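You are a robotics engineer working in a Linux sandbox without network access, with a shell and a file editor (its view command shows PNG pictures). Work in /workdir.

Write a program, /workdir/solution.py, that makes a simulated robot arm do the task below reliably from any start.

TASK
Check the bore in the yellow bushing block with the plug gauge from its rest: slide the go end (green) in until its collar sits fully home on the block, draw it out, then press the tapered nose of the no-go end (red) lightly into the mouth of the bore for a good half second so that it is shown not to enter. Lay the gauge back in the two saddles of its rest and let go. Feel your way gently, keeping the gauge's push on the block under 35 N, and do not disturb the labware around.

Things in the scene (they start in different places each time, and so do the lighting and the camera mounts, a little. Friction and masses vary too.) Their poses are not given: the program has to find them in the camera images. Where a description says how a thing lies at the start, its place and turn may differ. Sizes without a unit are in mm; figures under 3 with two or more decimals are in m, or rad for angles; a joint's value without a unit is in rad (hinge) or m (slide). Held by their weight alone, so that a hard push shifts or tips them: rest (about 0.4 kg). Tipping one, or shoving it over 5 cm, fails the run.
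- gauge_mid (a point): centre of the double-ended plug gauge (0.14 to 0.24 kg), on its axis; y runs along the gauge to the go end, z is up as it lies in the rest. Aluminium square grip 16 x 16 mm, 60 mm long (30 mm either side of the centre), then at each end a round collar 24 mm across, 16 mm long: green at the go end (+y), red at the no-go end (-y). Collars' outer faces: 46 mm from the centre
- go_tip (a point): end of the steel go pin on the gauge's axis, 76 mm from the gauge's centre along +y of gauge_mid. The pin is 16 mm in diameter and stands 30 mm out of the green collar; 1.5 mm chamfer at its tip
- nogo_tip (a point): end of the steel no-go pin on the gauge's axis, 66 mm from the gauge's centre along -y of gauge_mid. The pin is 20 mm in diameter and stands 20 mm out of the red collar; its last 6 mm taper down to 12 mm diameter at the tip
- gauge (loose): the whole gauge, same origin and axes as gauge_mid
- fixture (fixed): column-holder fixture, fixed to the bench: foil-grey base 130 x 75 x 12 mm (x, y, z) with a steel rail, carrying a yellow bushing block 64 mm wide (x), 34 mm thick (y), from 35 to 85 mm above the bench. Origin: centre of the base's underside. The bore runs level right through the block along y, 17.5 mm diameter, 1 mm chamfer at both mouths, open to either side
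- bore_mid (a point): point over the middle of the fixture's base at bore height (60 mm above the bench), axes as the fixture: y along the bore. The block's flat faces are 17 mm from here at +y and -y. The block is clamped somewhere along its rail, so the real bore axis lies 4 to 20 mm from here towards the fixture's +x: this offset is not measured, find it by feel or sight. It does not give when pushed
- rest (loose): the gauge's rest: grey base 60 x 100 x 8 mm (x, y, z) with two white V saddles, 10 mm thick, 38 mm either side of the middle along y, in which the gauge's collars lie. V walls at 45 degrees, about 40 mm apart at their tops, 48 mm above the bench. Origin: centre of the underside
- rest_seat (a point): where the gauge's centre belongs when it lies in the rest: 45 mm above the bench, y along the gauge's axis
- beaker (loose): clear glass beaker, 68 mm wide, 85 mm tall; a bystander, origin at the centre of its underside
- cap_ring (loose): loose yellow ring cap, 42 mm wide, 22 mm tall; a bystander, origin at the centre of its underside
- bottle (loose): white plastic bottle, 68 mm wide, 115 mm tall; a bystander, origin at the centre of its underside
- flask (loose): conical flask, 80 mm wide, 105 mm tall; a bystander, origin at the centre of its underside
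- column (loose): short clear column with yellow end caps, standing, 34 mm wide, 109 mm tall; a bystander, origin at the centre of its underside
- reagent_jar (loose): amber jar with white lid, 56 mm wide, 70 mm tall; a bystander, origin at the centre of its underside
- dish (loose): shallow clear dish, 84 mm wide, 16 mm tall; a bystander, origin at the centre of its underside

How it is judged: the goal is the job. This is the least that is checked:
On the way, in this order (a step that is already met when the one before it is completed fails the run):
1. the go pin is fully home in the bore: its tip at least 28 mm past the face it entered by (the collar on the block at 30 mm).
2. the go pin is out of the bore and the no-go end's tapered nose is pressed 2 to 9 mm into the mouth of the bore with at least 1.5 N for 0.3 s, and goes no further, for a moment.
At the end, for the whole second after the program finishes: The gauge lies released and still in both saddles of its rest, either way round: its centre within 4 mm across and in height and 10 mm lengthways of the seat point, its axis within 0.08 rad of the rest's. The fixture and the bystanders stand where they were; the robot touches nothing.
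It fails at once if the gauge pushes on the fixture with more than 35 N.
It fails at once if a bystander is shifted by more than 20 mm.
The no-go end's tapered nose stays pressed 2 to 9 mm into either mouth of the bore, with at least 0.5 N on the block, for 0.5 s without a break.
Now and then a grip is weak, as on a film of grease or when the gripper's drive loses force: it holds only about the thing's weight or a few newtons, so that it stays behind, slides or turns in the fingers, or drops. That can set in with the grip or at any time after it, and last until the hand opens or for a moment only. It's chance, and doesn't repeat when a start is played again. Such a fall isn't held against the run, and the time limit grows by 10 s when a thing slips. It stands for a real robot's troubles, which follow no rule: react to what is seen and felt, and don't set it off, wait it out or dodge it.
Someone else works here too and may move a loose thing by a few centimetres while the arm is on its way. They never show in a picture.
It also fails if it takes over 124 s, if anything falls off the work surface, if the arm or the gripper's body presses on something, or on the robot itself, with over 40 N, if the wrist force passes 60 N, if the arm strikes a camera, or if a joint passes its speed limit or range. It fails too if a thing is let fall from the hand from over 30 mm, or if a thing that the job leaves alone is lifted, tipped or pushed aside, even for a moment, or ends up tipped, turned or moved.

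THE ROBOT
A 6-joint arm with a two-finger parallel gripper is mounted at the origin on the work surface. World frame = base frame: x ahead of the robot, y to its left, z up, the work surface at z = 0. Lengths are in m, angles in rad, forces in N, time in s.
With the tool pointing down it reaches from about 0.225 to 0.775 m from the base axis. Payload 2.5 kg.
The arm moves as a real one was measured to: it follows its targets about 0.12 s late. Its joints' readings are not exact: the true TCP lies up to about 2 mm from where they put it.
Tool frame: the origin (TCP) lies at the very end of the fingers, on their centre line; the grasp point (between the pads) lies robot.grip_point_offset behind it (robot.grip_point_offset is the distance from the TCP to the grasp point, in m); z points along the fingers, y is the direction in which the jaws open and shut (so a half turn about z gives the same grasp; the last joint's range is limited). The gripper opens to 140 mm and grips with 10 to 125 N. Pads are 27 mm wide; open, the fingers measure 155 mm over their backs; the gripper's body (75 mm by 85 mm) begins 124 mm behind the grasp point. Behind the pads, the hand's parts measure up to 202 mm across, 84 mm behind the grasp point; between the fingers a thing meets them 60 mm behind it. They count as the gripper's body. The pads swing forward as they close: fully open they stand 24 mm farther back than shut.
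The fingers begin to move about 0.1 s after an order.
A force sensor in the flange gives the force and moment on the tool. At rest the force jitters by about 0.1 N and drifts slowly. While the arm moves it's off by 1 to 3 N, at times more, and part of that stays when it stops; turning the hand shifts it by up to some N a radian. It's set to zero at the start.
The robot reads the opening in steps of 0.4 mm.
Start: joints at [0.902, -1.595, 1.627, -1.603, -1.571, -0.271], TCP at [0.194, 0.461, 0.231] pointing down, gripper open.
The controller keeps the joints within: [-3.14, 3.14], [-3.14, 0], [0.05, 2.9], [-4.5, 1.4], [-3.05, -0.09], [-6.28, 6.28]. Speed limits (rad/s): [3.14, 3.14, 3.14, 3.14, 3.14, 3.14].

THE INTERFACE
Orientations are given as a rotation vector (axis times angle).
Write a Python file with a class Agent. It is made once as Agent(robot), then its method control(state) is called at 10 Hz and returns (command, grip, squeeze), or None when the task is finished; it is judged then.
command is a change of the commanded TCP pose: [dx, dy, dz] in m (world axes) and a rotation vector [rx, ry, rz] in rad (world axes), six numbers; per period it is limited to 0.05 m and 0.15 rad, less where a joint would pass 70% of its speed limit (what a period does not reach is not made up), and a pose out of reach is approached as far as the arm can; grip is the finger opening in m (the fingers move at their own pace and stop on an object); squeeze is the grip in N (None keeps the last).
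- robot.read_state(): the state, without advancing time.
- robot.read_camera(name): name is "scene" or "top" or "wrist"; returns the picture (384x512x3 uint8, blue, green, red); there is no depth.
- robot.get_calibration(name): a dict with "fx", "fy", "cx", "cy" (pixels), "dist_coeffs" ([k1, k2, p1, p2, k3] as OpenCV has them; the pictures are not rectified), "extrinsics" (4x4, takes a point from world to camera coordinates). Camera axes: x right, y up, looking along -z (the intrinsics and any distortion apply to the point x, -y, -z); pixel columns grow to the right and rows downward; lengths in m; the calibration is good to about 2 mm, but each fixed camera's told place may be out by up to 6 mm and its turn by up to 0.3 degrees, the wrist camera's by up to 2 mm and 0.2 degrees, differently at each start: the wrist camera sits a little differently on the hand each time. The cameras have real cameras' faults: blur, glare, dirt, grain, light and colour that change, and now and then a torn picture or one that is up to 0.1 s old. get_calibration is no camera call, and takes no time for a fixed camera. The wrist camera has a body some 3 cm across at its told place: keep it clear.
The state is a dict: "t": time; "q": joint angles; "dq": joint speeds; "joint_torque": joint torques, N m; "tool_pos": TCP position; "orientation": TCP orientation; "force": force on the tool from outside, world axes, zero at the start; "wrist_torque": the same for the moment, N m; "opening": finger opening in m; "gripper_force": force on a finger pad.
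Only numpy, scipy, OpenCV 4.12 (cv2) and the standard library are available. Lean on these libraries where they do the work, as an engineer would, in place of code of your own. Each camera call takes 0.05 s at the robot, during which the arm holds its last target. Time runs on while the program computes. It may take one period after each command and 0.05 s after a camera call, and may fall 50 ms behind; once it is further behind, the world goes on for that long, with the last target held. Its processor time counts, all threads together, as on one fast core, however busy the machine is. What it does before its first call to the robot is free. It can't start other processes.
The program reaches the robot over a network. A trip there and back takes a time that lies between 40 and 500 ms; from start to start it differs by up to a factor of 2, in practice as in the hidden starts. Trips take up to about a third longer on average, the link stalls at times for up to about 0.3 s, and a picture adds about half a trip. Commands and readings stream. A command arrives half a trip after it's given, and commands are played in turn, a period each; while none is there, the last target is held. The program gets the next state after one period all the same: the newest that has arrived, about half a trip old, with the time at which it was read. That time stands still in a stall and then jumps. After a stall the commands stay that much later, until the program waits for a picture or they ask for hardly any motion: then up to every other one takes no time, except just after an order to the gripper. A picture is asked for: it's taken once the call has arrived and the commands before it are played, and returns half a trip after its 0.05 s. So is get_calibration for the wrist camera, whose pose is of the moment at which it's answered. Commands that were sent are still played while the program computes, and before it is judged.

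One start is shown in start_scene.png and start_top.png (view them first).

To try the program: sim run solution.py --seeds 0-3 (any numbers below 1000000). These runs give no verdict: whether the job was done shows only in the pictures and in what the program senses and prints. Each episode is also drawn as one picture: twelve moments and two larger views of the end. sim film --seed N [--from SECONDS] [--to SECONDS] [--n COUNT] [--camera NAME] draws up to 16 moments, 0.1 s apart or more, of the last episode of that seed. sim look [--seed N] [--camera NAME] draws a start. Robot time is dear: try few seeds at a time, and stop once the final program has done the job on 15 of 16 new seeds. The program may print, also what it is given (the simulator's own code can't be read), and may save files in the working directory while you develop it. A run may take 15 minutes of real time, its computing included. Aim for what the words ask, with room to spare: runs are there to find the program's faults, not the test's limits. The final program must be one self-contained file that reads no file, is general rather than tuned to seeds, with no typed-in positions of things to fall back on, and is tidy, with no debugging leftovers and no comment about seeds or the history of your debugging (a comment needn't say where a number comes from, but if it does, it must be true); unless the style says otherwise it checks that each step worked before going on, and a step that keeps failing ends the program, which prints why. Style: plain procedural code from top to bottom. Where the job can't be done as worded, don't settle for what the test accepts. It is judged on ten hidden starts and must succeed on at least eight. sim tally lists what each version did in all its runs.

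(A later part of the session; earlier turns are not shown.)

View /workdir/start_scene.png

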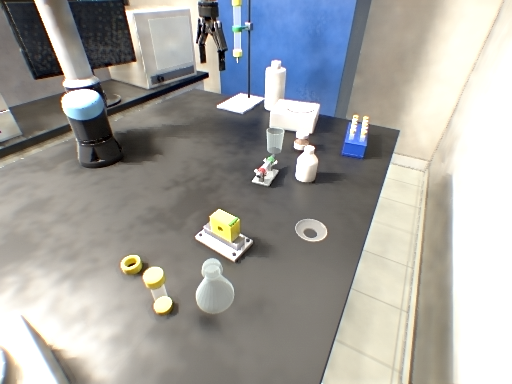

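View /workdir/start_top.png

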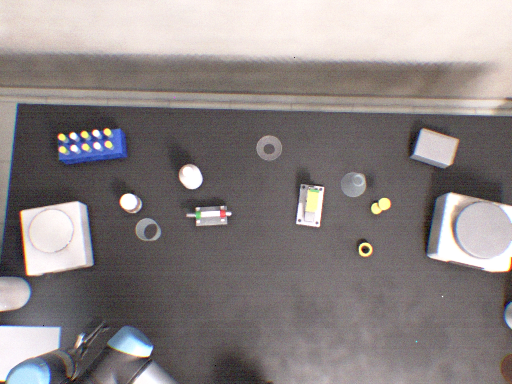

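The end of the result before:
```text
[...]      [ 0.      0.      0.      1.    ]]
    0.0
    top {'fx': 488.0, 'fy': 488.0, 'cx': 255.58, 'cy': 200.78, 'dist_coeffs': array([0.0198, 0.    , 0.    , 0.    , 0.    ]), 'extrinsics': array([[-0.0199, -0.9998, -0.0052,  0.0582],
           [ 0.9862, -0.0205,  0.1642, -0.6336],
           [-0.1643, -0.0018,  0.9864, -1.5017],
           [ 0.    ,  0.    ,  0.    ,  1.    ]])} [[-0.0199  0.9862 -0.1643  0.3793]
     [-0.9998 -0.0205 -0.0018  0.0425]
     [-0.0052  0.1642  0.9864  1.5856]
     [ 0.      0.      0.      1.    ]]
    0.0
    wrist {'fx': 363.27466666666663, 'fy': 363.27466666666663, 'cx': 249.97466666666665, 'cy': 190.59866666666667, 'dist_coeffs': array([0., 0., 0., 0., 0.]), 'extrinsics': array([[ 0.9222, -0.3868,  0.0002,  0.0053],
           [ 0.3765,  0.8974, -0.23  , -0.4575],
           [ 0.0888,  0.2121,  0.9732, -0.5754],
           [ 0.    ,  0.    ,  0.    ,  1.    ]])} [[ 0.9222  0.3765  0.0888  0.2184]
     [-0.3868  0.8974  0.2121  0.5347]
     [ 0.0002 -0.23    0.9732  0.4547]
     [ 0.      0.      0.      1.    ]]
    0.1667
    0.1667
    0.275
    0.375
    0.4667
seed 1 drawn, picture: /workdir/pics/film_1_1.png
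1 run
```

```bash
cd /workdir; python3 -c "
import cv2,numpy as np
I=[cv2.imread(f'pics/look_{i}.png') for i in range(1,9)]
print([i.shape for i in I])
I=[cv2.resize(i,(512,384)) for i in I]+[I[0][:384,:512]*0]
cv2.imwrite('m.png',np.vstack([np.hstack(I[i:i+3]) for i in (0,3,6)]))"
```

View /workdir/m.png

```text
[(384, 512, 3), (384, 512, 3), (384, 512, 3), (384, 512, 3), (384, 512, 3), (384, 512, 3), (384, 512, 3), (384, 512, 3)]
```

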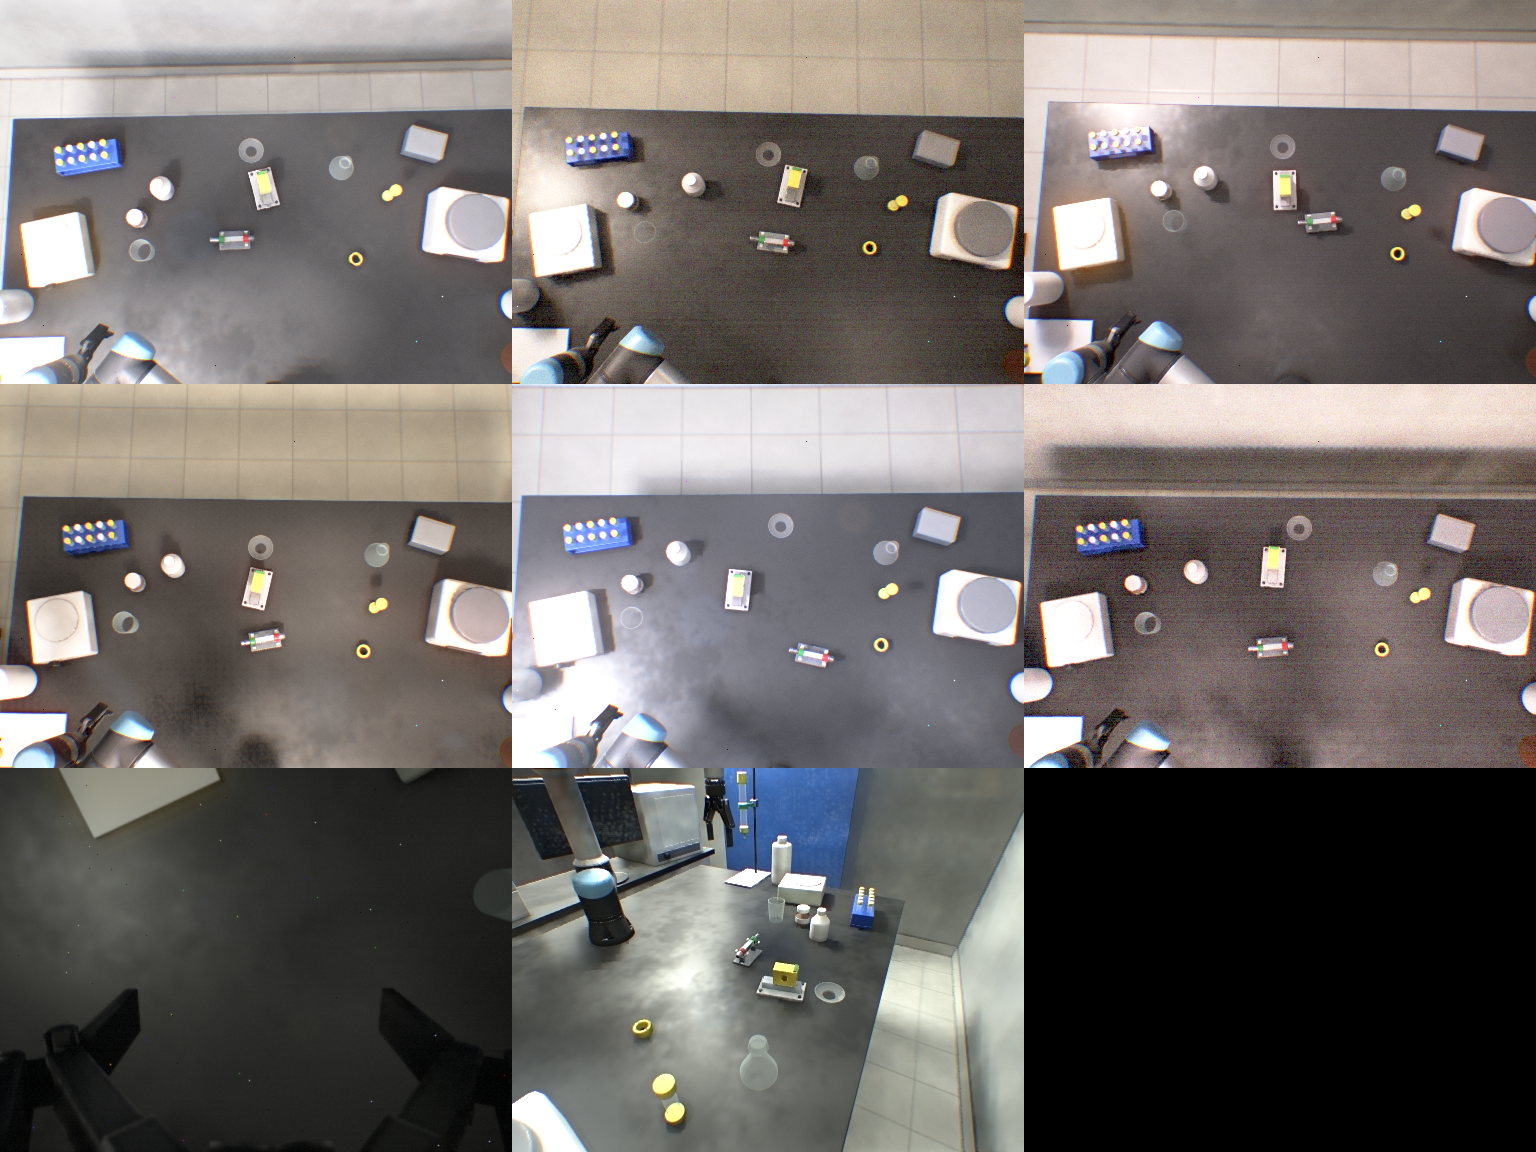

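```bash
cd /workdir; mkdir -p looks; for s in $(seq 10 39); do p=$(sim look --seed $s --camera top | awk '{print $2}'); cp $p looks/top_$s.png; done;  python3 -c "
import cv2,numpy as np
I=[cv2.imread(f'looks/top_{i}.png')[110:310,90:430] for i in range(10,40)]
cv2.imwrite('m.png',np.vstack([np.hstack(I[i:i+5]) for i in range(0,30,5)]))"; sim tally
```

View /workdir/m.png

```text
version 1, probe0.py: 1 runs, on seeds 1; peak wrist force 0 N, highest fall 0 mm, largest shift of a thing to be left alone 0 mm
The program as it stands hasn't run.
```

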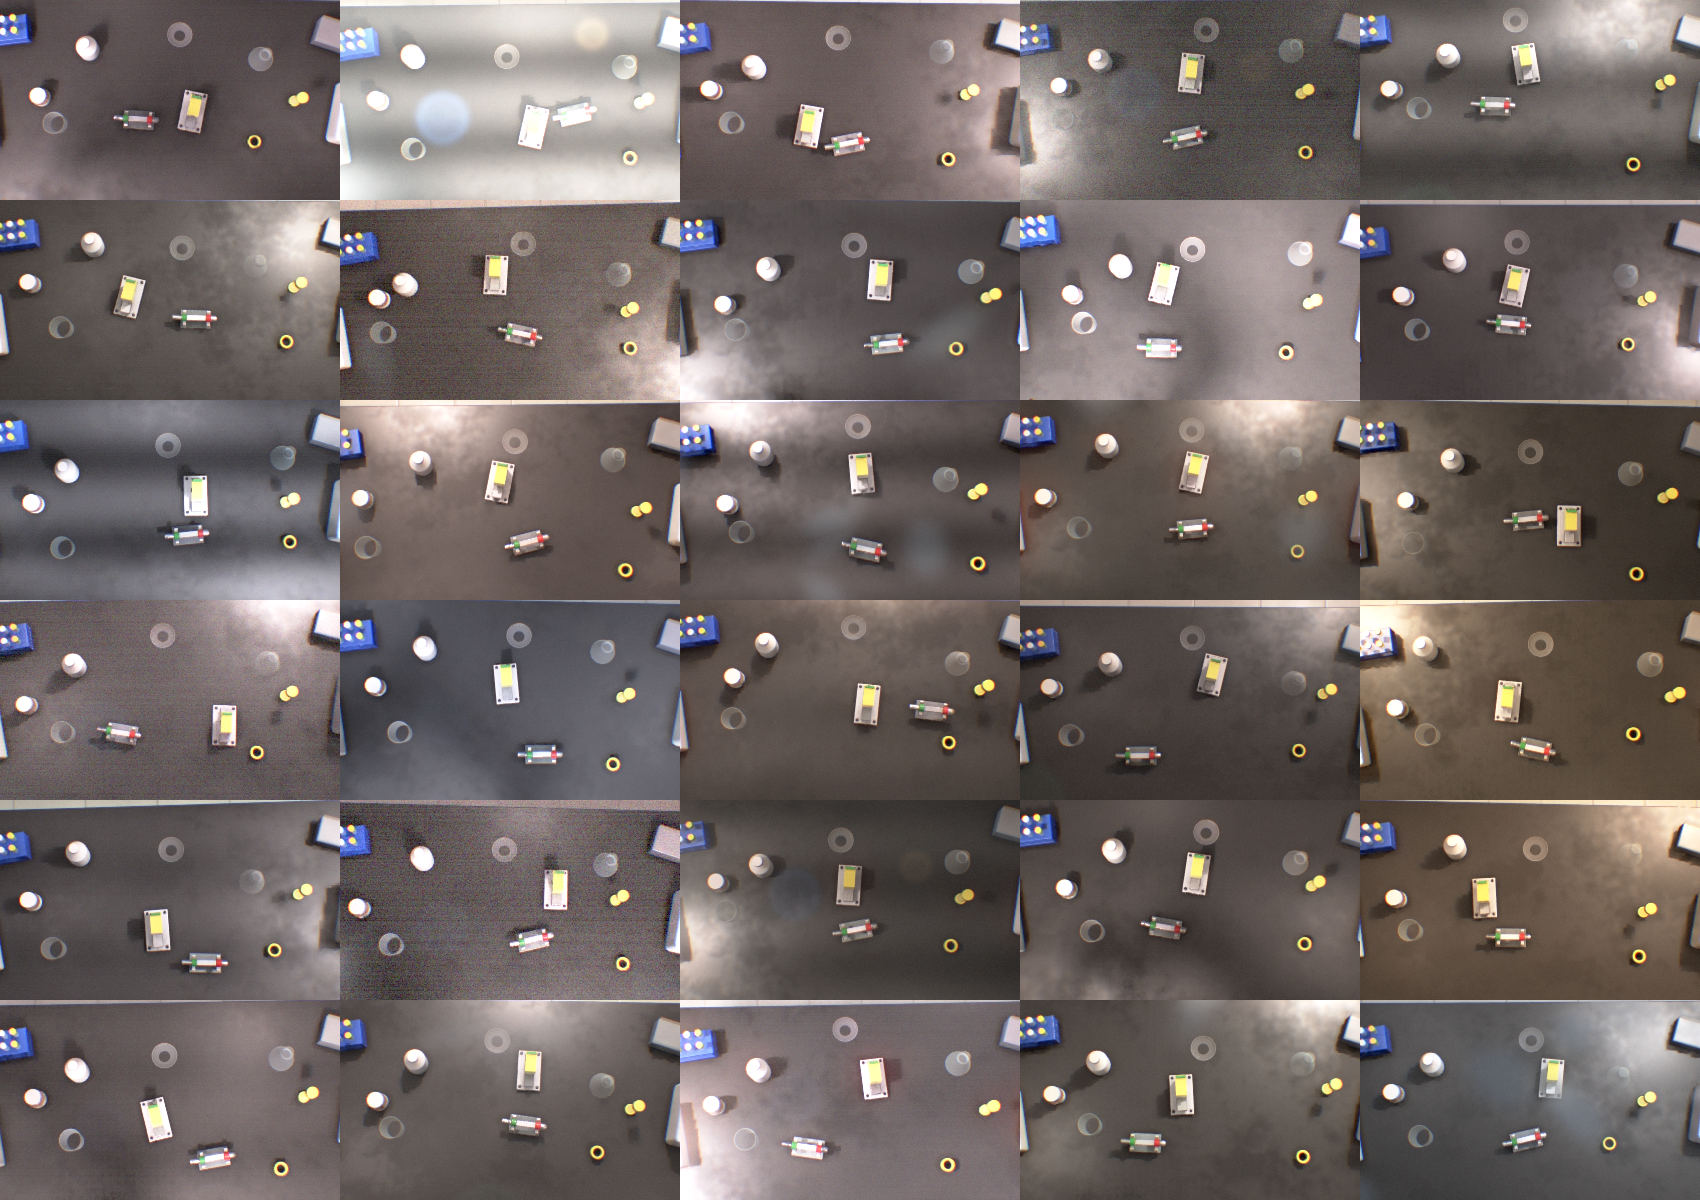

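```bash
cd /workdir; mkdir -p data; cat > probe1.py <<'E'
import numpy as np, cv2, pickle, time, os
from scipy.spatial.transform import Rotation as Rot
np.set_printoptions(precision=4,suppress=True)
def down(yaw): return Rot.from_euler('z',yaw)*Rot.from_euler('x',np.pi)
def ground(cal,px,z):
    K=np.array([[cal['fx'],0,cal['cx']],[0,cal['fy'],cal['cy']],[0,0,1]])
    u=cv2.undistortPoints(np.array(px,float).reshape(-1,1,2),K,cal['dist_coeffs']).reshape(2)
    T=np.linalg.inv(cal['extrinsics']); d=T[:3,:3]@[u[0],-u[1],-1]
    return T[:3,3]+d*(z-T[2,3])/d[2]
class Agent:
    def __init__(s,robot):
        s.r=robot; s.st=robot.read_state(); s.p=s.st['tool_pos'].copy(); s.R=Rot.from_rotvec(s.st['orientation']); s.g=s.run(); s.d=[]; s.grip=.05
    def control(s,st):
        s.st=st
        return next(s.g,None)
    def move(s,p,R,v=.3):
        p0,R0=s.p,s.R; rv=(R*R0.inv()).as_rotvec(); n=int(max(np.linalg.norm(p-p0)/v*15,np.linalg.norm(rv)/.12*1.5,3))
        for i in range(1,n+1):
            a=i/n;a=a*a*(3-2*a); pn=p0+a*(p-p0); Rn=Rot.from_rotvec(a*rv)*R0
            c=np.r_[pn-s.p,(Rn*s.R.inv()).as_rotvec()]; s.p,s.R=pn,Rn
            yield c,s.grip,None
        for i in range(4): yield np.zeros(6),s.grip,None
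    def snap(s,c,tag):
        im=s.r.read_camera(c); cal=s.r.get_calibration(c); st=s.r.read_state()
        s.d.append((tag,im,cal,st)); print(tag,st['t'],st['tool_pos']-s.p,st['force']); return im,cal
    def run(s):
        s.snap('top','top'); s.snap('scene','scene')
        yield from s.move(np.array([.57,-.05,.33]),down(np.pi/2))
        s.snap('top','top2')
        im,cal=s.snap('wrist','survey')
        lab=cv2.GaussianBlur(cv2.cvtColor(im,cv2.COLOR_BGR2LAB).astype('f4'),(0,0),2)
        a=lab[...,1]; y,x=np.unravel_index(a.argmax(),a.shape); red=ground(cal,(x,y),.05)
        b=cv2.erode(lab[...,2],np.ones((15,15)));b=cv2.GaussianBlur(b,(0,0),3); b[310:]=0;b[:50]=0; y,x=np.unravel_index(b.argmax(),a.shape); blk=ground(cal,(x,y),.085)
        print(red,blk)
        if abs(blk[0]-.6)<.15 and abs(blk[1])<.22:
          yield from s.move(np.r_[blk[:2]+[0,-.14],.14],down(np.pi/2)); s.snap('wrist','blkA')
          yield from s.move(np.r_[blk[:2]+[0,-.05],.14],down(np.pi/2)); s.snap('wrist','blkB')
        if abs(red[0]-.5)<.15 and abs(red[1])<.3:
          yield from s.move(np.r_[red[:2]+[0,-.0],.14],down(np.pi/2)); s.snap('wrist','gA')
          yield from s.move(np.r_[red[:2]+[0,.038],.09],down(np.pi/2)); s.snap('wrist','gB')
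        pickle.dump(s.d,open('data/p1_%d.pkl'%len([f for f in os.listdir('data') if f.startswith('p1_')]),'wb'))
E
sim run probe1.py --seeds 10-11; sim run probe1.py --seeds 18; ls data
cat > show.py <<'E'
import pickle,sys,cv2,numpy as np
I=[]
for f in sys.argv[1:]:
    for d in pickle.load(open(f,'rb')):
        im=d[1].copy(); cv2.putText(im,f[5:-4]+d[0],(5,15),0,.5,(0,255,255)); I.append(im)
while len(I)%4: I.append(I[0]*0)
cv2.imwrite('m.png',np.vstack([np.hstack(I[i:i+4]) for i in range(0,len(I),4)]))
E
python3 show.py data/p1_*
```

View /workdir/m.png

```text
seed 10: ran (14.51 s, 0.06 s of it while the program computed)
  peaks (forces smoothed over 0.04 s; joint_speed as a share of its limit): {'wrist_N': 2.16, 'joint_speed': 0.27}
  printed:
    top 0.2667 [-0.  0.  0.] [-0.0618 -0.1252  0.0723]
    scene 0.65 [0. 0. 0.] [-0.0383  0.0551 -0.1728]
    top2 4.7 [-0. -0.  0.] [-0.4627 -0.5601 -0.0154]
    survey 5.6667 [-0.  0.  0.] [-0.3906 -0.1365 -0.2443]
    [0.5314 0.076  0.05  ] [ 0.5894 -0.0661  0.085 ]
    blkA 8.0083 [-0.  0. -0.] [-0.7467 -0.4254  0.7372]
    blkB 9.475 [0. 0. 0.] [-0.0739 -1.2839  0.0289]
    gA 11.6833 [ 0.  0. -0.] [-0.553  -1.2305  0.4173]
    gB 13.075 [0. 0. 0.] [-0.1006 -0.732   0.2803]
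seed 11: ran (13.12 s, 0.06 s of it while the program computed)
  peaks (forces smoothed over 0.04 s; joint_speed as a share of its limit): {'wrist_N': 2.15, 'joint_speed': 0.27}
  printed:
    top 0.2667 [-0. -0. -0.] [ 0.0611 -0.0697  0.0681]
    scene 0.6417 [ 0. -0. -0.] [-0.1065 -0.0058  0.0332]
    top2 4.7417 [-0. -0. -0.] [0.6119 0.0638 0.0325]
    survey 5.2917 [ 0. -0. -0.] [ 0.7496  0.0719 -0.0296]
    [ 0.587  -0.2091  0.05  ] [ 0.5398 -0.0358  0.085 ]
    blkA 7.425 [ 0. -0. -0.] [0.6379 0.6163 0.0775]
    blkB 8.8 [-0. -0. -0.] [ 0.5165 -0.9046  0.2957]
    gA 10.375 [-0. -0. -0.] [0.004  0.298  0.6317]
    gB 11.7167 [-0. -0. -0.] [ 0.7268 -0.4699  0.5526]
seed 10 drawn, picture: /workdir/pics/film_3_10.png
seed 11 drawn, picture: /workdir/pics/film_3_11.png
2 run
seed 18: ran (10.58 s, 0.07 s of it while the program computed)
  peaks (forces smoothed over 0.04 s; joint_speed as a share of its limit): {'wrist_N': 2.66, 'joint_speed': 0.29}
  printed:
    top 0.3 [ 0. -0.  0.] [-0.2631 -0.1487 -0.0377]
    scene 0.675 [-0. -0. -0.] [-0.0593  0.0301 -0.0036]
    top2 4.7 [ 0. -0. -0.] [-0.3804 -0.6117 -0.1007]
    survey 5.325 [-0. -0. -0.] [-0.4804 -0.8163 -0.2308]
    [0.4371 0.0859 0.05  ] [0.2891 0.0246 0.085 ]
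    gA 7.7917 [ 0. -0.  0.] [-0.3522 -1.4158  0.8533]
    gB 9.1583 [-0. -0. -0.] [ 0.0026 -1.2646  0.5977]
seed 18 drawn, picture: /workdir/pics/film_4_18.png
1 run
p1_0.pkl
p1_1.pkl
p1_2.pkl
```

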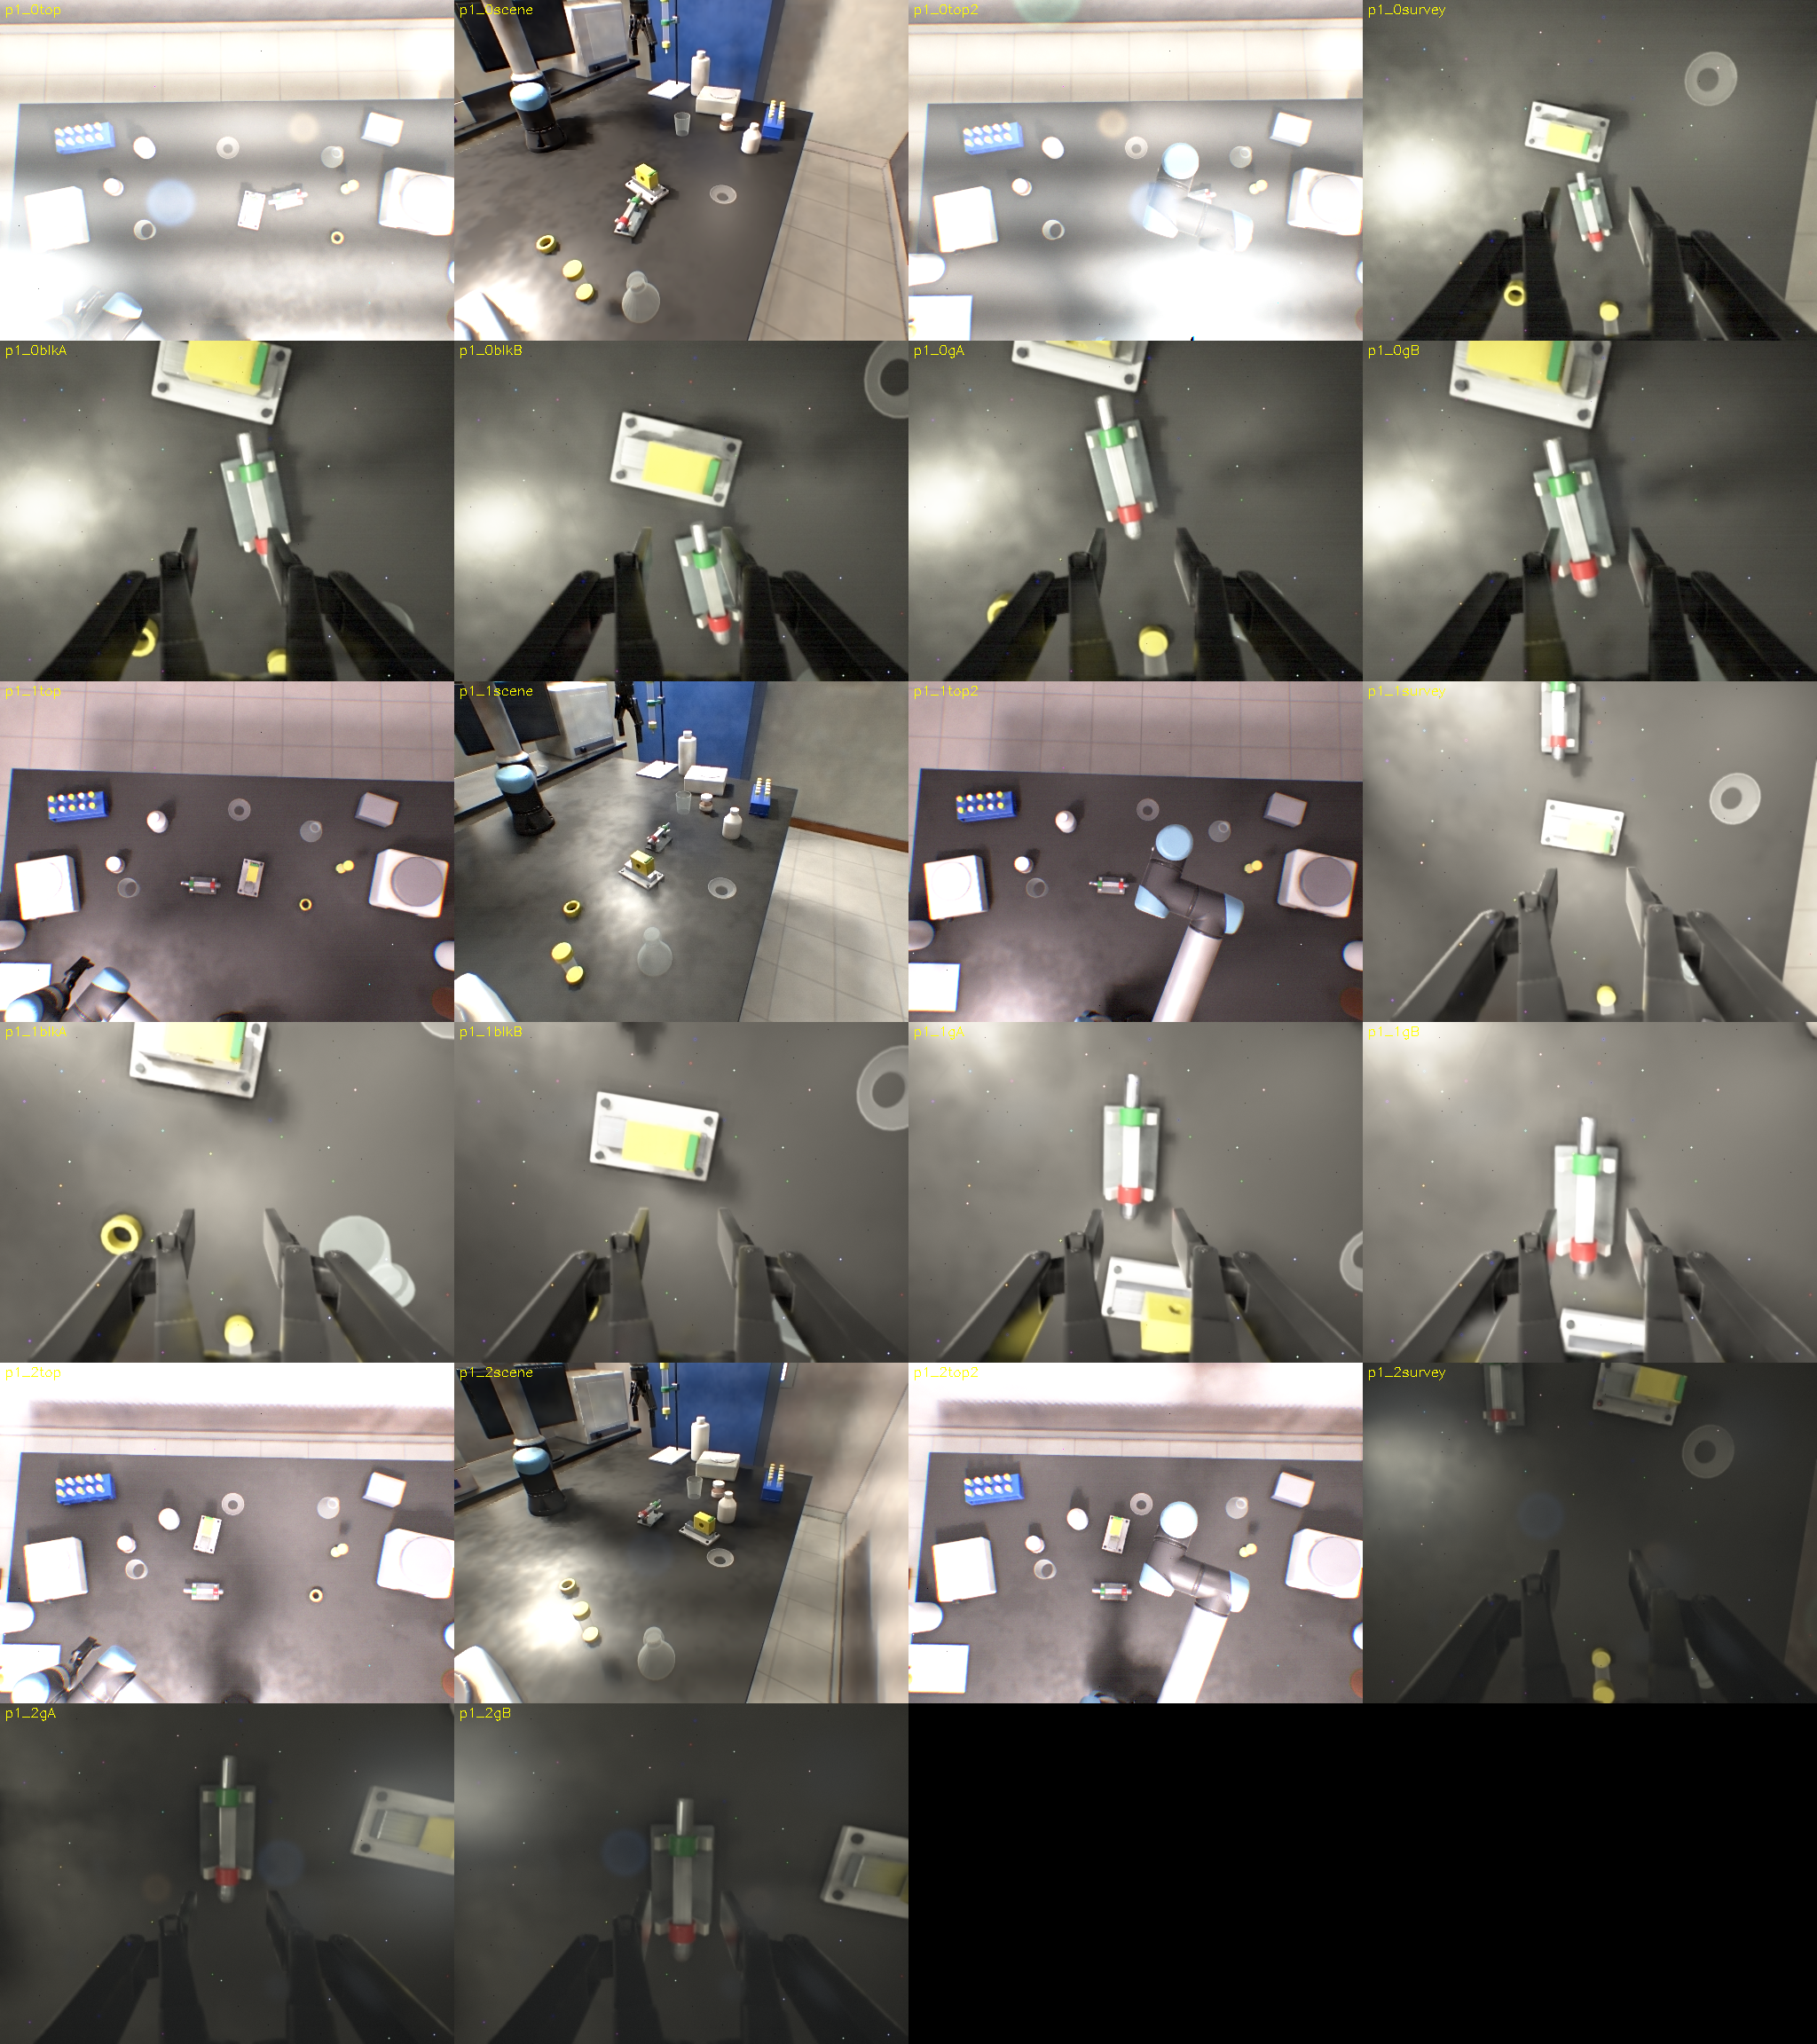

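```bash
cd /workdir; cat > z.py <<'E'
import pickle,cv2,numpy as np
D=[{d[0]:d for d in pickle.load(open(f'data/p1_{i}.pkl','rb'))} for i in range(3)]
def c(i,t,x,y,w=170,h=130): return cv2.resize(D[i][t][1][y:y+h,x:x+w],(680,520),interpolation=cv2.INTER_CUBIC)
I=[c(0,'blkB',165,65),c(1,'blkB',140,65),c(1,'gA',200,254),c(0,'gB',110,0),c(0,'scene',170,170,102,78),c(2,'scene',210,140,102,78)]
cv2.imwrite('m.png',np.vstack([np.hstack(I[i:i+3]) for i in range(0,len(I),3)]))
E
python3 z.py
```

View /workdir/m.png

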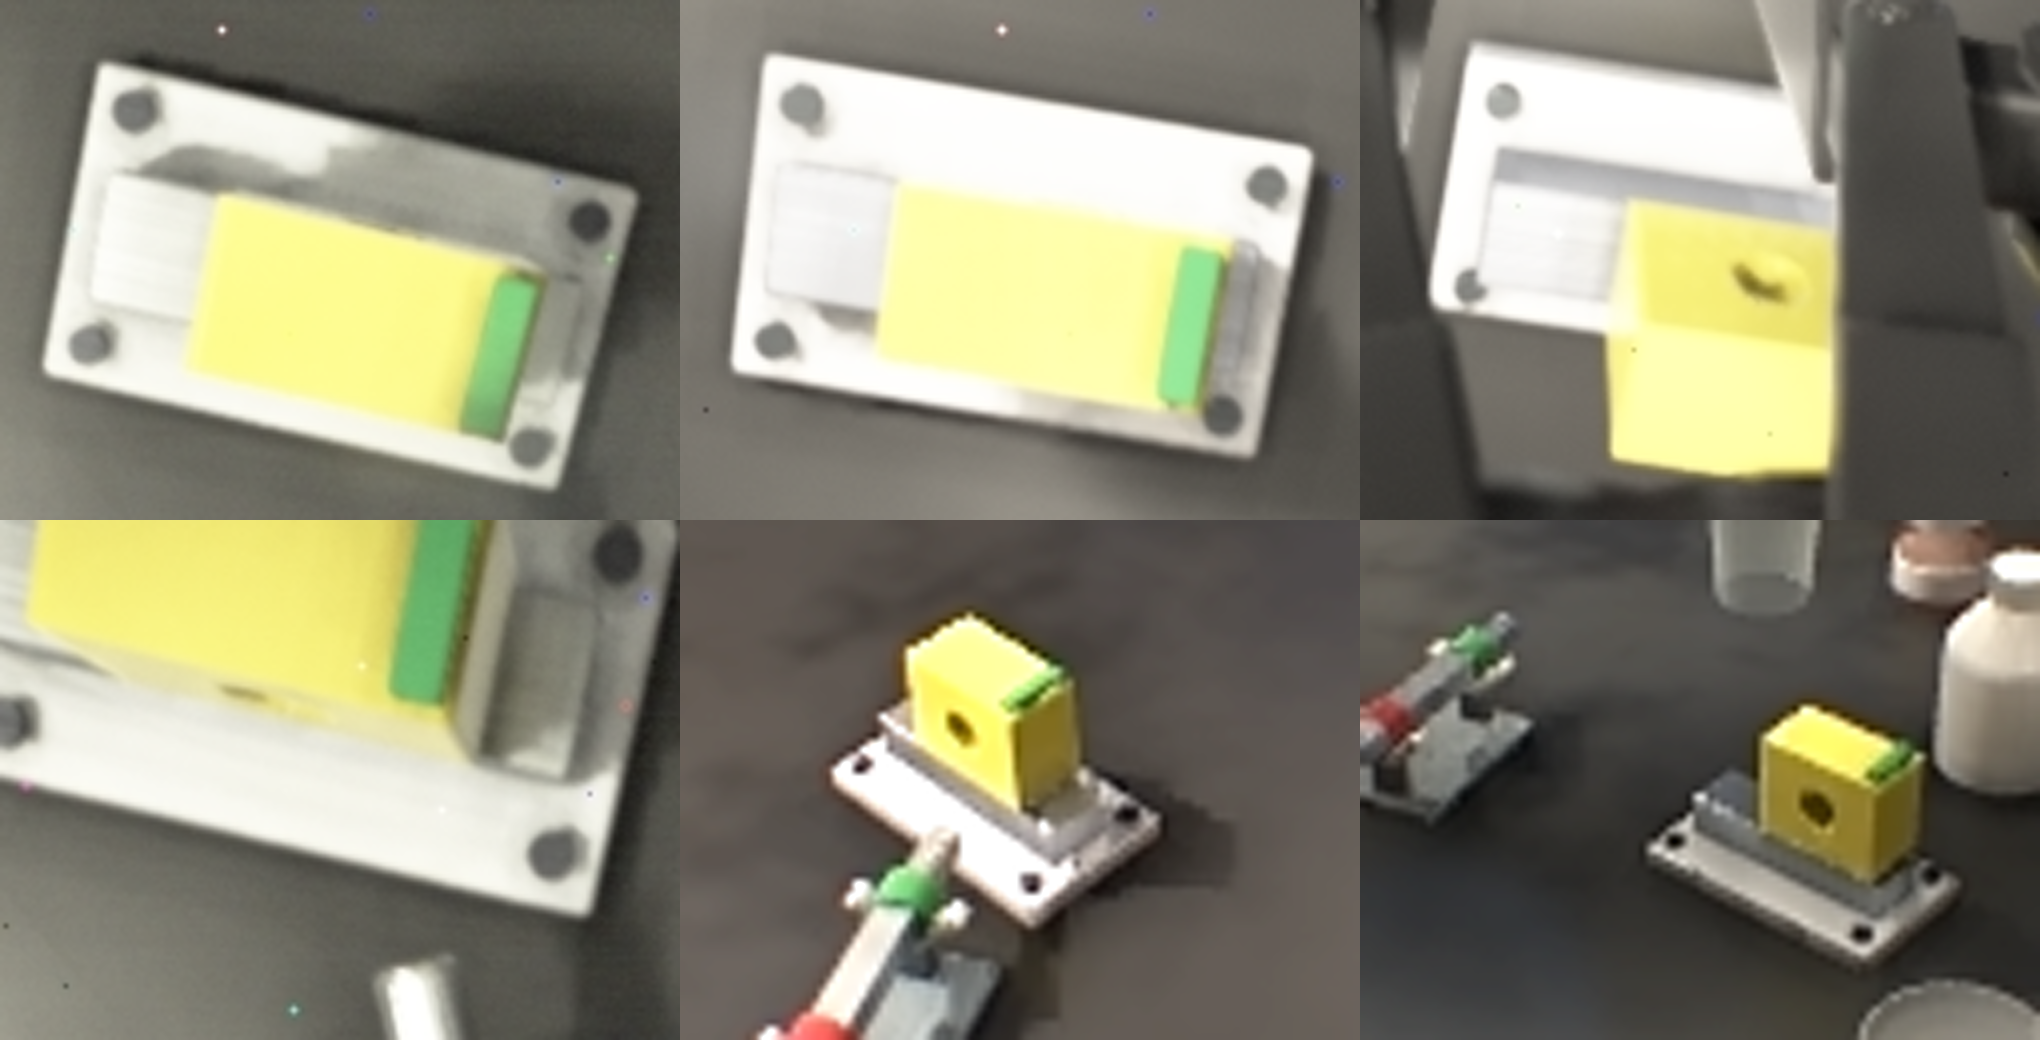

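```bash
cd /workdir; cat > vis.py <<'E'
from types import SimpleNamespace

import cv2
import numpy as np
from scipy.ndimage import map_coordinates
from scipy.optimize import least_squares
from scipy.spatial.transform import Rotation

MM = 0.001
BORE_Z, SEAT_Z, BENCH_Z = 60 * MM, 45 * MM, 12 * MM
COLLAR_Y = 38 * MM
REACH = (0.225, 0.775)

def box(x, y, z):
    return np.array([(a, b, c) for a in x for b in y for c in z]) * MM

def drum(radius, y):
    turn = np.linspace(0, 2 * np.pi, 24, endpoint=False)
    return np.array([(radius * np.cos(a), b, radius * np.sin(a)) for a in turn for b in y]) * MM

BLOCK = [("block", box((-32, 32), (-17, 17), (-25, 25)))]
GAUGE = [("green", drum(12, (30, 46))), ("red", drum(12, (-46, -30)))]

def turn_of(pose):
    return Rotation.from_euler("ZX", pose[3:5]).as_matrix()

def placed(pose, points):
    return np.asarray(points) @ turn_of(pose).T + pose[:3]

def make_shot(image, cal):
    image = cv2.medianBlur(image, 3).astype(np.float32)
    bench = np.median(image[96:288:4, 128:384:4], axis=(0, 1))
    b, g, r = cv2.split(image)
    grey = (b + g + r) / 3
    tint = bench - bench.mean()
    b, g, r = b - tint[0], g - tint[1], r - tint[2]
    maps = {"yellow": np.minimum(r, g) - b, "block": g - b, "green": g - np.maximum(r, b),
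            "red": r - np.maximum(g, b), "grey": grey}
    matrix = np.array([[cal["fx"], 0, cal["cx"]], [0, cal["fy"], cal["cy"]], [0, 0, 1]])
    to_world = np.linalg.inv(cal["extrinsics"])
    return SimpleNamespace(maps=maps, matrix=matrix, dist=np.asarray(cal["dist_coeffs"], float),
                           axes=to_world[:3, :3] * [1, -1, -1], eye=to_world[:3, 3])

def project(shot, points):
    seen = (np.reshape(points, (-1, 3)) - shot.eye) @ shot.axes
    return cv2.projectPoints(seen, np.zeros(3), np.zeros(3), shot.matrix, shot.dist)[0][:, 0]

def on_plane(shot, pixel, height):
    flat = cv2.undistortPoints(np.array([[pixel]], float), shot.matrix, shot.dist)[0, 0]
    ray = shot.axes @ np.append(flat, 1)
    return shot.eye + ray * (height - shot.eye[2]) / ray[2]

def blobs(shot, colour, height, count=10):
    level = cv2.GaussianBlur(shot.maps[colour], (0, 0), 1.0)
    left = level.copy()
    found = []
    for _ in range(count * 3):
        _, peak, _, pixel = cv2.minMaxLoc(left)
        if peak < 6 or len(found) == count:
            break
        mask = np.zeros((level.shape[0] + 2, level.shape[1] + 2), np.uint8)
        cv2.floodFill(level, mask, pixel, 0, 0.6 * peak, 255, 8 | cv2.FLOODFILL_FIXED_RANGE | cv2.FLOODFILL_MASK_ONLY | 1 << 8)
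        mask = mask[1:-1, 1:-1]
        fresh = left[mask > 0].min() > 0
        left[cv2.dilate(mask, np.ones((5, 5))) > 0] = 0
        m = cv2.moments(mask, True)
        centre = on_plane(shot, (m["m10"] / m["m00"], m["m01"] / m["m00"]), height)
        depth = (centre - shot.eye) @ shot.axes[:, 2]
        if fresh and depth > 0 and REACH[0] < np.hypot(*centre[:2]) < REACH[1] + .05:
            found.append(SimpleNamespace(centre=centre, peak=peak, mask=mask, size=np.sqrt(m["m00"]) * depth / shot.matrix[0, 0]))
    return found

def edge_points(shot, colour, corners, pose, span):
    pixels = project(shot, placed(pose, corners))
    ring = cv2.convexHull(pixels.astype(np.float32), returnPoints=False)[:, 0]
    ring = np.append(ring, ring[0])
    sides = np.diff(pixels[ring], axis=0)
    along = np.append(0, np.cumsum(np.hypot(*sides.T)))
    marks = np.arange(0.5, along[-1], 2.0)
    points = np.column_stack([np.interp(marks, along, corners[ring, k]) for k in range(3)])
    side = sides[np.searchsorted(along, marks) - 1]
    normals = side[:, ::-1] * [1, -1] / np.hypot(*side.T)[:, None]
    starts = project(shot, placed(pose, points))
    steps = np.arange(-span - 1, span + 1.1, 0.5)
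    lines = starts[:, None] + steps[:, None] * normals[:, None]
    profile = map_coordinates(cv2.GaussianBlur(shot.maps[colour], (0, 0), 0.8), (lines[..., 1], lines[..., 0]), order=1, cval=np.nan)
    drop = np.nan_to_num(profile[:, :-4] - profile[:, 4:])
    best = drop.max(axis=1)
    near = np.abs(np.arange(drop.shape[1]) - drop.argmax(axis=1)[:, None]) <= 4
    weight = np.clip(drop - 0.5 * best[:, None], 0, None) * near + 1e-9
    shift = weight @ steps[2:-2] / weight.sum(axis=1)
    good = best > max(0.3 * np.percentile(best, 80), 2.0)
    return points[good], normals[good], (starts + shift[:, None] * normals)[good], len(marks)

def fit(shots, parts, pose, freedom, spans=(8, 5, 3)):
    start, freedom = np.array(pose, float), np.asarray(freedom, float)
    x = np.zeros(6)
    for span in spans:
        edges = [(shot, *edge_points(shot, colour, corners, start + x[:5] * freedom, span)) for shot in shots for colour, corners in parts]
        def misses(x):
            pose = start + x[:5] * freedom
            return np.concatenate([np.sum((project(shot, placed(pose, points)) - seen) * normals, axis=1) + x[5]
                                   for shot, points, normals, seen, _ in edges if len(points)] + [x])
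        x = least_squares(misses, x, loss="soft_l1" if span > 3 else "cauchy", f_scale=0.5, max_nfev=12).x
    match = np.sum(np.abs(misses(x)[:-6]) < 1.2) / sum(edge[-1] for edge in edges)
    return start + x[:5] * freedom, match, x[5]

def gauge_guesses(shot, height):
    pairs = []
    reds = blobs(shot, "red", height)
    for green in blobs(shot, "green", height):
        for red in reds:
            axis = green.centre - red.centre
            error = abs(np.linalg.norm(axis) / (2 * COLLAR_Y) - 1)
            if error < 0.25 and all(8 * MM < blob.size < 35 * MM for blob in (green, red)):
                pose = np.append((green.centre + red.centre) / 2, [np.arctan2(-axis[0], axis[1]), 0])
                pairs.append((min(green.peak, red.peak) * (1 - 2 * error), pose))
    return sorted(pairs, key=lambda pair: -pair[0])

def block_guesses(shot):
    found = [b for b in blobs(shot, "yellow", BORE_Z+.012) if 30 * MM < b.size < 85 * MM]
    return sorted(found, key=lambda b: -b.size * b.peak ** .25)

def block_pose(shot, blob):
    outline = cv2.findContours(blob.mask, cv2.RETR_EXTERNAL, cv2.CHAIN_APPROX_SIMPLE)[0][0][:, 0]
    flat = np.array([on_plane(shot, p, 85 * MM)[:2] for p in outline], np.float32)
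    centre, (w, h), angle = cv2.minAreaRect(flat)
    yaw = np.radians(angle + 90 * (h > w))
    return np.array([*centre, BORE_Z, (yaw + np.pi / 2) % np.pi - np.pi / 2, 0])
E
cat > t1.py <<'E'
from vis import *
import pickle,time
np.set_printoptions(precision=4,suppress=True,linewidth=200)
for i in range(3):
  print('----',i)
  for tag,im,cal,st in pickle.load(open(f'data/p1_{i}.pkl','rb')):
    t=time.time(); s=make_shot(im,cal)
    if tag[0] not in 't' and tag!='scene':
        R=Rotation.from_rotvec(st['orientation']).as_matrix(); print('  cam in tool',R.T@(s.eye-st['tool_pos'])*1000,Rotation.from_matrix(R.T@s.axes).as_rotvec())
    G=gauge_guesses(s,SEAT_Z); B=block_guesses(s)
    print(tag,[(round(a),p) for a,p in G[:2]],[(b.centre,round(b.size*1000),round(b.peak)) for b in B[:3]],round(time.time()-t,3))
    if tag[0] in 'gb' or tag=='survey':
        t=time.time()
        if G: print('    G',fit([s],GAUGE,G[0][1],[.01,.01,0,.2,0]),fit([s],GAUGE,G[0][1],[.01,.01,0.01,.2,0]))
        if B: print('    B',fit([s],BLOCK,block_pose(s,B[0]),[.01,.01,0,.2,0]),time.time()-t)
E
python3 t1.py
```

```text
---- 0
top [(14, array([ 0.5704, -0.1705,  0.045 ,  0.2464,  0.    ])), (11, array([ 0.5586, -0.1755,  0.045 , -0.041 ,  0.    ]))] [(array([ 0.4171, -0.3326,  0.072 ]), 33, 57), (array([ 0.1523, -0.6906,  0.072 ]), 32, 18), (array([ 0.5427, -0.4717,  0.072 ]), 31, 10)] 0.056
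scene [(70, array([ 0.5622, -0.1697,  0.045 ,  0.2319,  0.    ])), (8, array([ 0.5924, -0.3878,  0.045 ,  1.0392,  0.    ]))] [(array([ 0.5378, -0.0553,  0.072 ]), 57, 139), (array([ 0.4791, -0.3639,  0.072 ]), 35, 94), (array([ 0.5882, -0.3804,  0.072 ]), 32, 87)] 0.057
top2 [] [] 0.041
  cam in tool [  77.5808   -5.7777 -223.5038] [-0.1824 -0.182   1.5625]
survey [(74, array([ 0.5737, -0.1736,  0.045 ,  0.2346,  0.    ])), (10, array([ 0.5391, -0.172 ,  0.045 , -0.6213,  0.    ]))] [(array([ 0.5363, -0.0374,  0.072 ]), 45, 83), (array([ 0.4464, -0.3023,  0.072 ]), 35, 96)] 0.027
    G (array([ 0.5729, -0.1733,  0.045 ,  0.2344,  0.    ]), np.float64(0.8275862068965517), np.float64(-1.2812096910026263)) (array([ 0.5729, -0.1738,  0.0437,  0.2406,  0.    ]), np.float64(0.8103448275862069), np.float64(-1.225814243501701))
    B (array([ 0.5386, -0.0397,  0.06  , -0.231 ,  0.    ]), np.float64(0.8461538461538461), np.float64(-1.711150893340658)) 0.09748506546020508
  cam in tool [  77.5664   -5.7801 -223.4925] [-0.1823 -0.182   1.5625]
blkA [(69, array([ 0.5686, -0.1738,  0.045 ,  0.1563,  0.    ]))] [(array([ 0.5346, -0.0406,  0.072 ]), 47, 109)] 0.03
    G (array([ 0.5669, -0.1735,  0.045 ,  0.1038,  0.    ]), np.float64(0.6774193548387096), np.float64(-1.4987945155947118)) (array([ 0.5662, -0.1724,  0.0516,  0.1009,  0.    ]), np.float64(0.6559139784946236), np.float64(-1.6221172139572166))
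    B (array([ 0.5375, -0.0393,  0.06  , -0.2245,  0.    ]), np.float64(0.6462585034013606), np.float64(-0.4633520187228788)) 0.1499195098876953
  cam in tool [  77.5738   -5.7703 -223.4903] [-0.1823 -0.182   1.5625]
blkB [(74, array([ 0.5724, -0.1754,  0.045 ,  0.2303,  0.    ])), (15, array([ 0.5849, -0.1784,  0.045 ,  0.4834,  0.    ]))] [(array([ 0.5341, -0.038 ,  0.072 ]), 46, 102)] 0.026
    G (array([ 0.5723, -0.1728,  0.045 ,  0.2275,  0.    ]), np.float64(0.7065217391304348), np.float64(-1.027949915487066)) (array([ 0.5725, -0.1731,  0.0442,  0.2284,  0.    ]), np.float64(0.7282608695652174), np.float64(-0.8630324095610328))
    B (array([ 0.5377, -0.0389,  0.06  , -0.2308,  0.    ]), np.float64(0.9767441860465116), np.float64(-1.0390109437213244)) 0.1284017562866211
  cam in tool [  77.5595   -5.7685 -223.4972] [-0.1824 -0.182   1.5625]
gA [(79, array([ 0.5712, -0.1729,  0.045 ,  0.2334,  0.    ])), (9, array([ 0.5537, -0.0949,  0.045 , -2.9343,  0.    ]))] [(array([ 0.5409, -0.3601,  0.072 ]), 41, 14)] 0.034
    G (array([ 0.5717, -0.1719,  0.045 ,  0.2301,  0.    ]), np.float64(0.8404255319148937), np.float64(-0.31948399774803815)) (array([ 0.5717, -0.1718,  0.047 ,  0.2299,  0.    ]), np.float64(0.8191489361702128), np.float64(-0.46934654040360385))
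    B (array([ 0.5421, -0.3915,  0.06  , -1.4342,  0.    ]), np.float64(0.2846153846153846), np.float64(-1.8202926781488373)) 0.14082980155944824
  cam in tool [  77.5865   -5.7694 -223.5006] [-0.1824 -0.182   1.5625]
gB [(77, array([ 0.5712, -0.1738,  0.045 ,  0.2347,  0.    ])), (52, array([ 0.5582, -0.1747,  0.045 , -0.1006,  0.    ]))] [(array([ 0.4595, -0.1455,  0.072 ]), 79, 10), (array([ 0.532 , -0.0441,  0.072 ]), 39, 109), (array([ 0.5462, -0.2793,  0.072 ]), 35, 17)] 0.035
    G (array([ 0.5716, -0.1722,  0.045 ,  0.2304,  0.    ]), np.float64(0.8165137614678899), np.float64(-0.7742143001097006)) (array([ 0.5716, -0.1725,  0.0439,  0.2304,  0.    ]), np.float64(0.8532110091743119), np.float64(-0.6414234451848488))
    B (array([ 0.4659, -0.1519,  0.06  ,  1.4144,  0.    ]), np.float64(0.0), np.float64(0.0)) 0.12439179420471191
---- 1
top [(54, array([ 0.526 ,  0.1144,  0.045 , -0.0476,  0.    ])), (9, array([ 0.6018, -0.3978,  0.045 ,  0.1522,  0.    ]))] [(array([ 0.5664, -0.0636,  0.072 ]), 45, 113), (array([ 0.5985, -0.3931,  0.072 ]), 44, 109), (array([ 0.4622, -0.2512,  0.072 ]), 33, 88)] 0.064
scene [(23, array([ 0.5248,  0.1278,  0.045 , -0.0276,  0.    ])), (7, array([ 0.5927, -0.3871,  0.045 , -1.4923,  0.    ]))] [(array([-0.6265,  0.1744,  0.072 ]), 84, 14), (array([ 0.586 , -0.0761,  0.072 ]), 51, 77), (array([ 0.5821, -0.3841,  0.072 ]), 37, 106)] 0.067
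top2 [(60, array([ 0.5251,  0.1145,  0.045 , -0.0379,  0.    ])), (7, array([ 0.6021, -0.3967,  0.045 ,  0.1321,  0.    ]))] [(array([ 0.1462, -0.719 ,  0.072 ]), 84, 19), (array([ 0.2004, -0.2145,  0.072 ]), 79, 17), (array([ 0.5988, -0.3934,  0.072 ]), 43, 116)] 0.068
  cam in tool [  77.5644   -5.761  -223.4981] [-0.1824 -0.182   1.5625]
survey [(80, array([ 0.5255,  0.114 ,  0.045 , -0.0128,  0.    ]))] [] 0.035
    G (array([ 0.5249,  0.1138,  0.045 , -0.0156,  0.    ]), np.float64(0.6461538461538462), np.float64(-0.2875734775463993)) (array([ 0.5269,  0.1111,  0.07  , -0.0181,  0.    ]), np.float64(0.7536231884057971), np.float64(-0.6259459698763391))
  cam in tool [  77.5685   -5.7648 -223.5144] [-0.1824 -0.182   1.5625]
blkA [] [(array([ 0.4867, -0.24  ,  0.072 ]), 31, 108), (array([ 0.5776, -0.0699,  0.072 ]), 31, 73)] 0.039
    B (array([ 0.4868, -0.2401,  0.06  ,  0.3492,  0.    ]), np.float64(0.26666666666666666), np.float64(-2.6431036703118127)) 0.037442684173583984
  cam in tool [  77.5713   -5.7733 -223.4921] [-0.1823 -0.182   1.5625]
blkB [] [(array([ 0.566 , -0.0646,  0.072 ]), 45, 92)] 0.043
    B (array([ 0.5703, -0.0654,  0.06  , -0.1744,  0.    ]), np.float64(0.9922480620155039), np.float64(-0.7439269563487014)) 0.039751291275024414
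  cam in tool [  77.5679   -5.772  -223.5152] [-0.1824 -0.182   1.5625]
gA [(82, array([ 0.5254,  0.113 ,  0.045 , -0.0213,  0.    ]))] [(array([ 0.5632, -0.0557,  0.072 ]), 54, 110), (array([ 0.4156, -0.0665,  0.072 ]), 36, 68)] 0.037
    G (array([ 0.5253,  0.1133,  0.045 , -0.0266,  0.    ]), np.float64(0.7340425531914894), np.float64(-0.6786179672388948)) (array([ 0.5254,  0.1136,  0.0468, -0.027 ,  0.    ]), np.float64(0.7659574468085106), np.float64(-0.6491528259918714))
    B (array([ 0.5646, -0.0436,  0.06  , -1.5549,  0.    ]), np.float64(0.5116279069767442), np.float64(2.4372186951571164)) 0.1443500518798828
  cam in tool [  77.5765   -5.7751 -223.4944] [-0.1823 -0.182   1.5625]
gB [(84, array([ 0.5254,  0.1119,  0.045 , -0.0285,  0.    ])), (59, array([ 0.5112,  0.112 ,  0.045 , -0.3739,  0.    ]))] [] 0.038
    G (array([ 0.5254,  0.1133,  0.045 , -0.031 ,  0.    ]), np.float64(0.8348623853211009), np.float64(-1.0711414047953003)) (array([ 0.5254,  0.1136,  0.0461, -0.0308,  0.    ]), np.float64(0.8715596330275229), np.float64(-1.0542107932301679))
---- 2
top [(57, array([ 0.4392,  0.1268,  0.045 , -0.0849,  0.    ]))] [(array([0.6678, 0.122 , 0.072 ]), 44, 42), (array([ 0.4285, -0.2605,  0.072 ]), 30, 66)] 0.068
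scene [(36, array([ 0.4369,  0.1316,  0.045 , -0.0283,  0.    ]))] [(array([0.6701, 0.1057, 0.072 ]), 56, 135), (array([0.7083, 0.231 , 0.072 ]), 67, 19), (array([-0.5618,  0.1852,  0.072 ]), 60, 22)] 0.056
top2 [(58, array([ 0.4355,  0.1279,  0.045 , -0.0196,  0.    ]))] [(array([0.6631, 0.1223, 0.072 ]), 46, 84), (array([ 0.1568, -0.6964,  0.072 ]), 61, 23), (array([ 0.5882, -0.3478,  0.072 ]), 38, 59)] 0.069
  cam in tool [  77.5814   -5.7753 -223.5056] [-0.1824 -0.182   1.5625]
survey [(13, array([0.435 , 0.1219, 0.045 , 0.0066, 0.    ]))] [(array([0.6639, 0.1232, 0.072 ]), 50, 61), (array([ 0.5963, -0.3736,  0.072 ]), 35, 82)] 0.034
    G (array([ 0.4359,  0.1249,  0.045 , -0.0072,  0.    ]), np.float64(0.5223880597014925), np.float64(-0.7746420914540345)) (array([ 0.4395,  0.123 ,  0.0602, -0.0003,  0.    ]), np.float64(0.6086956521739131), np.float64(-0.9411693458650896))
    B (array([ 0.669 ,  0.1234,  0.06  , -0.1938,  0.    ]), np.float64(0.6129032258064516), np.float64(-1.6546521079617873)) 0.15671610832214355
  cam in tool [  77.5955   -5.7789 -223.4819] [-0.1823 -0.182   1.5625]
gA [(30, array([ 0.4363,  0.1232,  0.045 , -0.0031,  0.    ]))] [(array([0.6279, 0.1276, 0.072 ]), 31, 45)] 0.028
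    G (array([ 0.4364,  0.1236,  0.045 , -0.0021,  0.    ]), np.float64(0.7340425531914894), np.float64(-0.5730567705457857)) (array([ 0.4363,  0.1244,  0.0512, -0.002 ,  0.    ]), np.float64(0.8229166666666666), np.float64(-1.0236970388958402))
    B (array([0.6055, 0.1324, 0.06  , 1.3622, 0.    ]), np.float64(0.4230769230769231), np.float64(-2.258888122331518)) 0.165144681930542
  cam in tool [  77.5795   -5.7653 -223.5025] [-0.1823 -0.182   1.5625]
gB [(24, array([ 0.4366,  0.1214,  0.045 , -0.0001,  0.    ])), (14, array([ 0.4204,  0.1217,  0.045 , -0.3909,  0.    ]))] [] 0.03
    G (array([ 0.4364,  0.1231,  0.045 , -0.002 ,  0.    ]), np.float64(0.8440366972477065), np.float64(-1.0033011664828273)) (array([ 0.4363,  0.1235,  0.0471, -0.0023,  0.    ]), np.float64(0.8288288288288288), np.float64(-1.2097508467558733))
```

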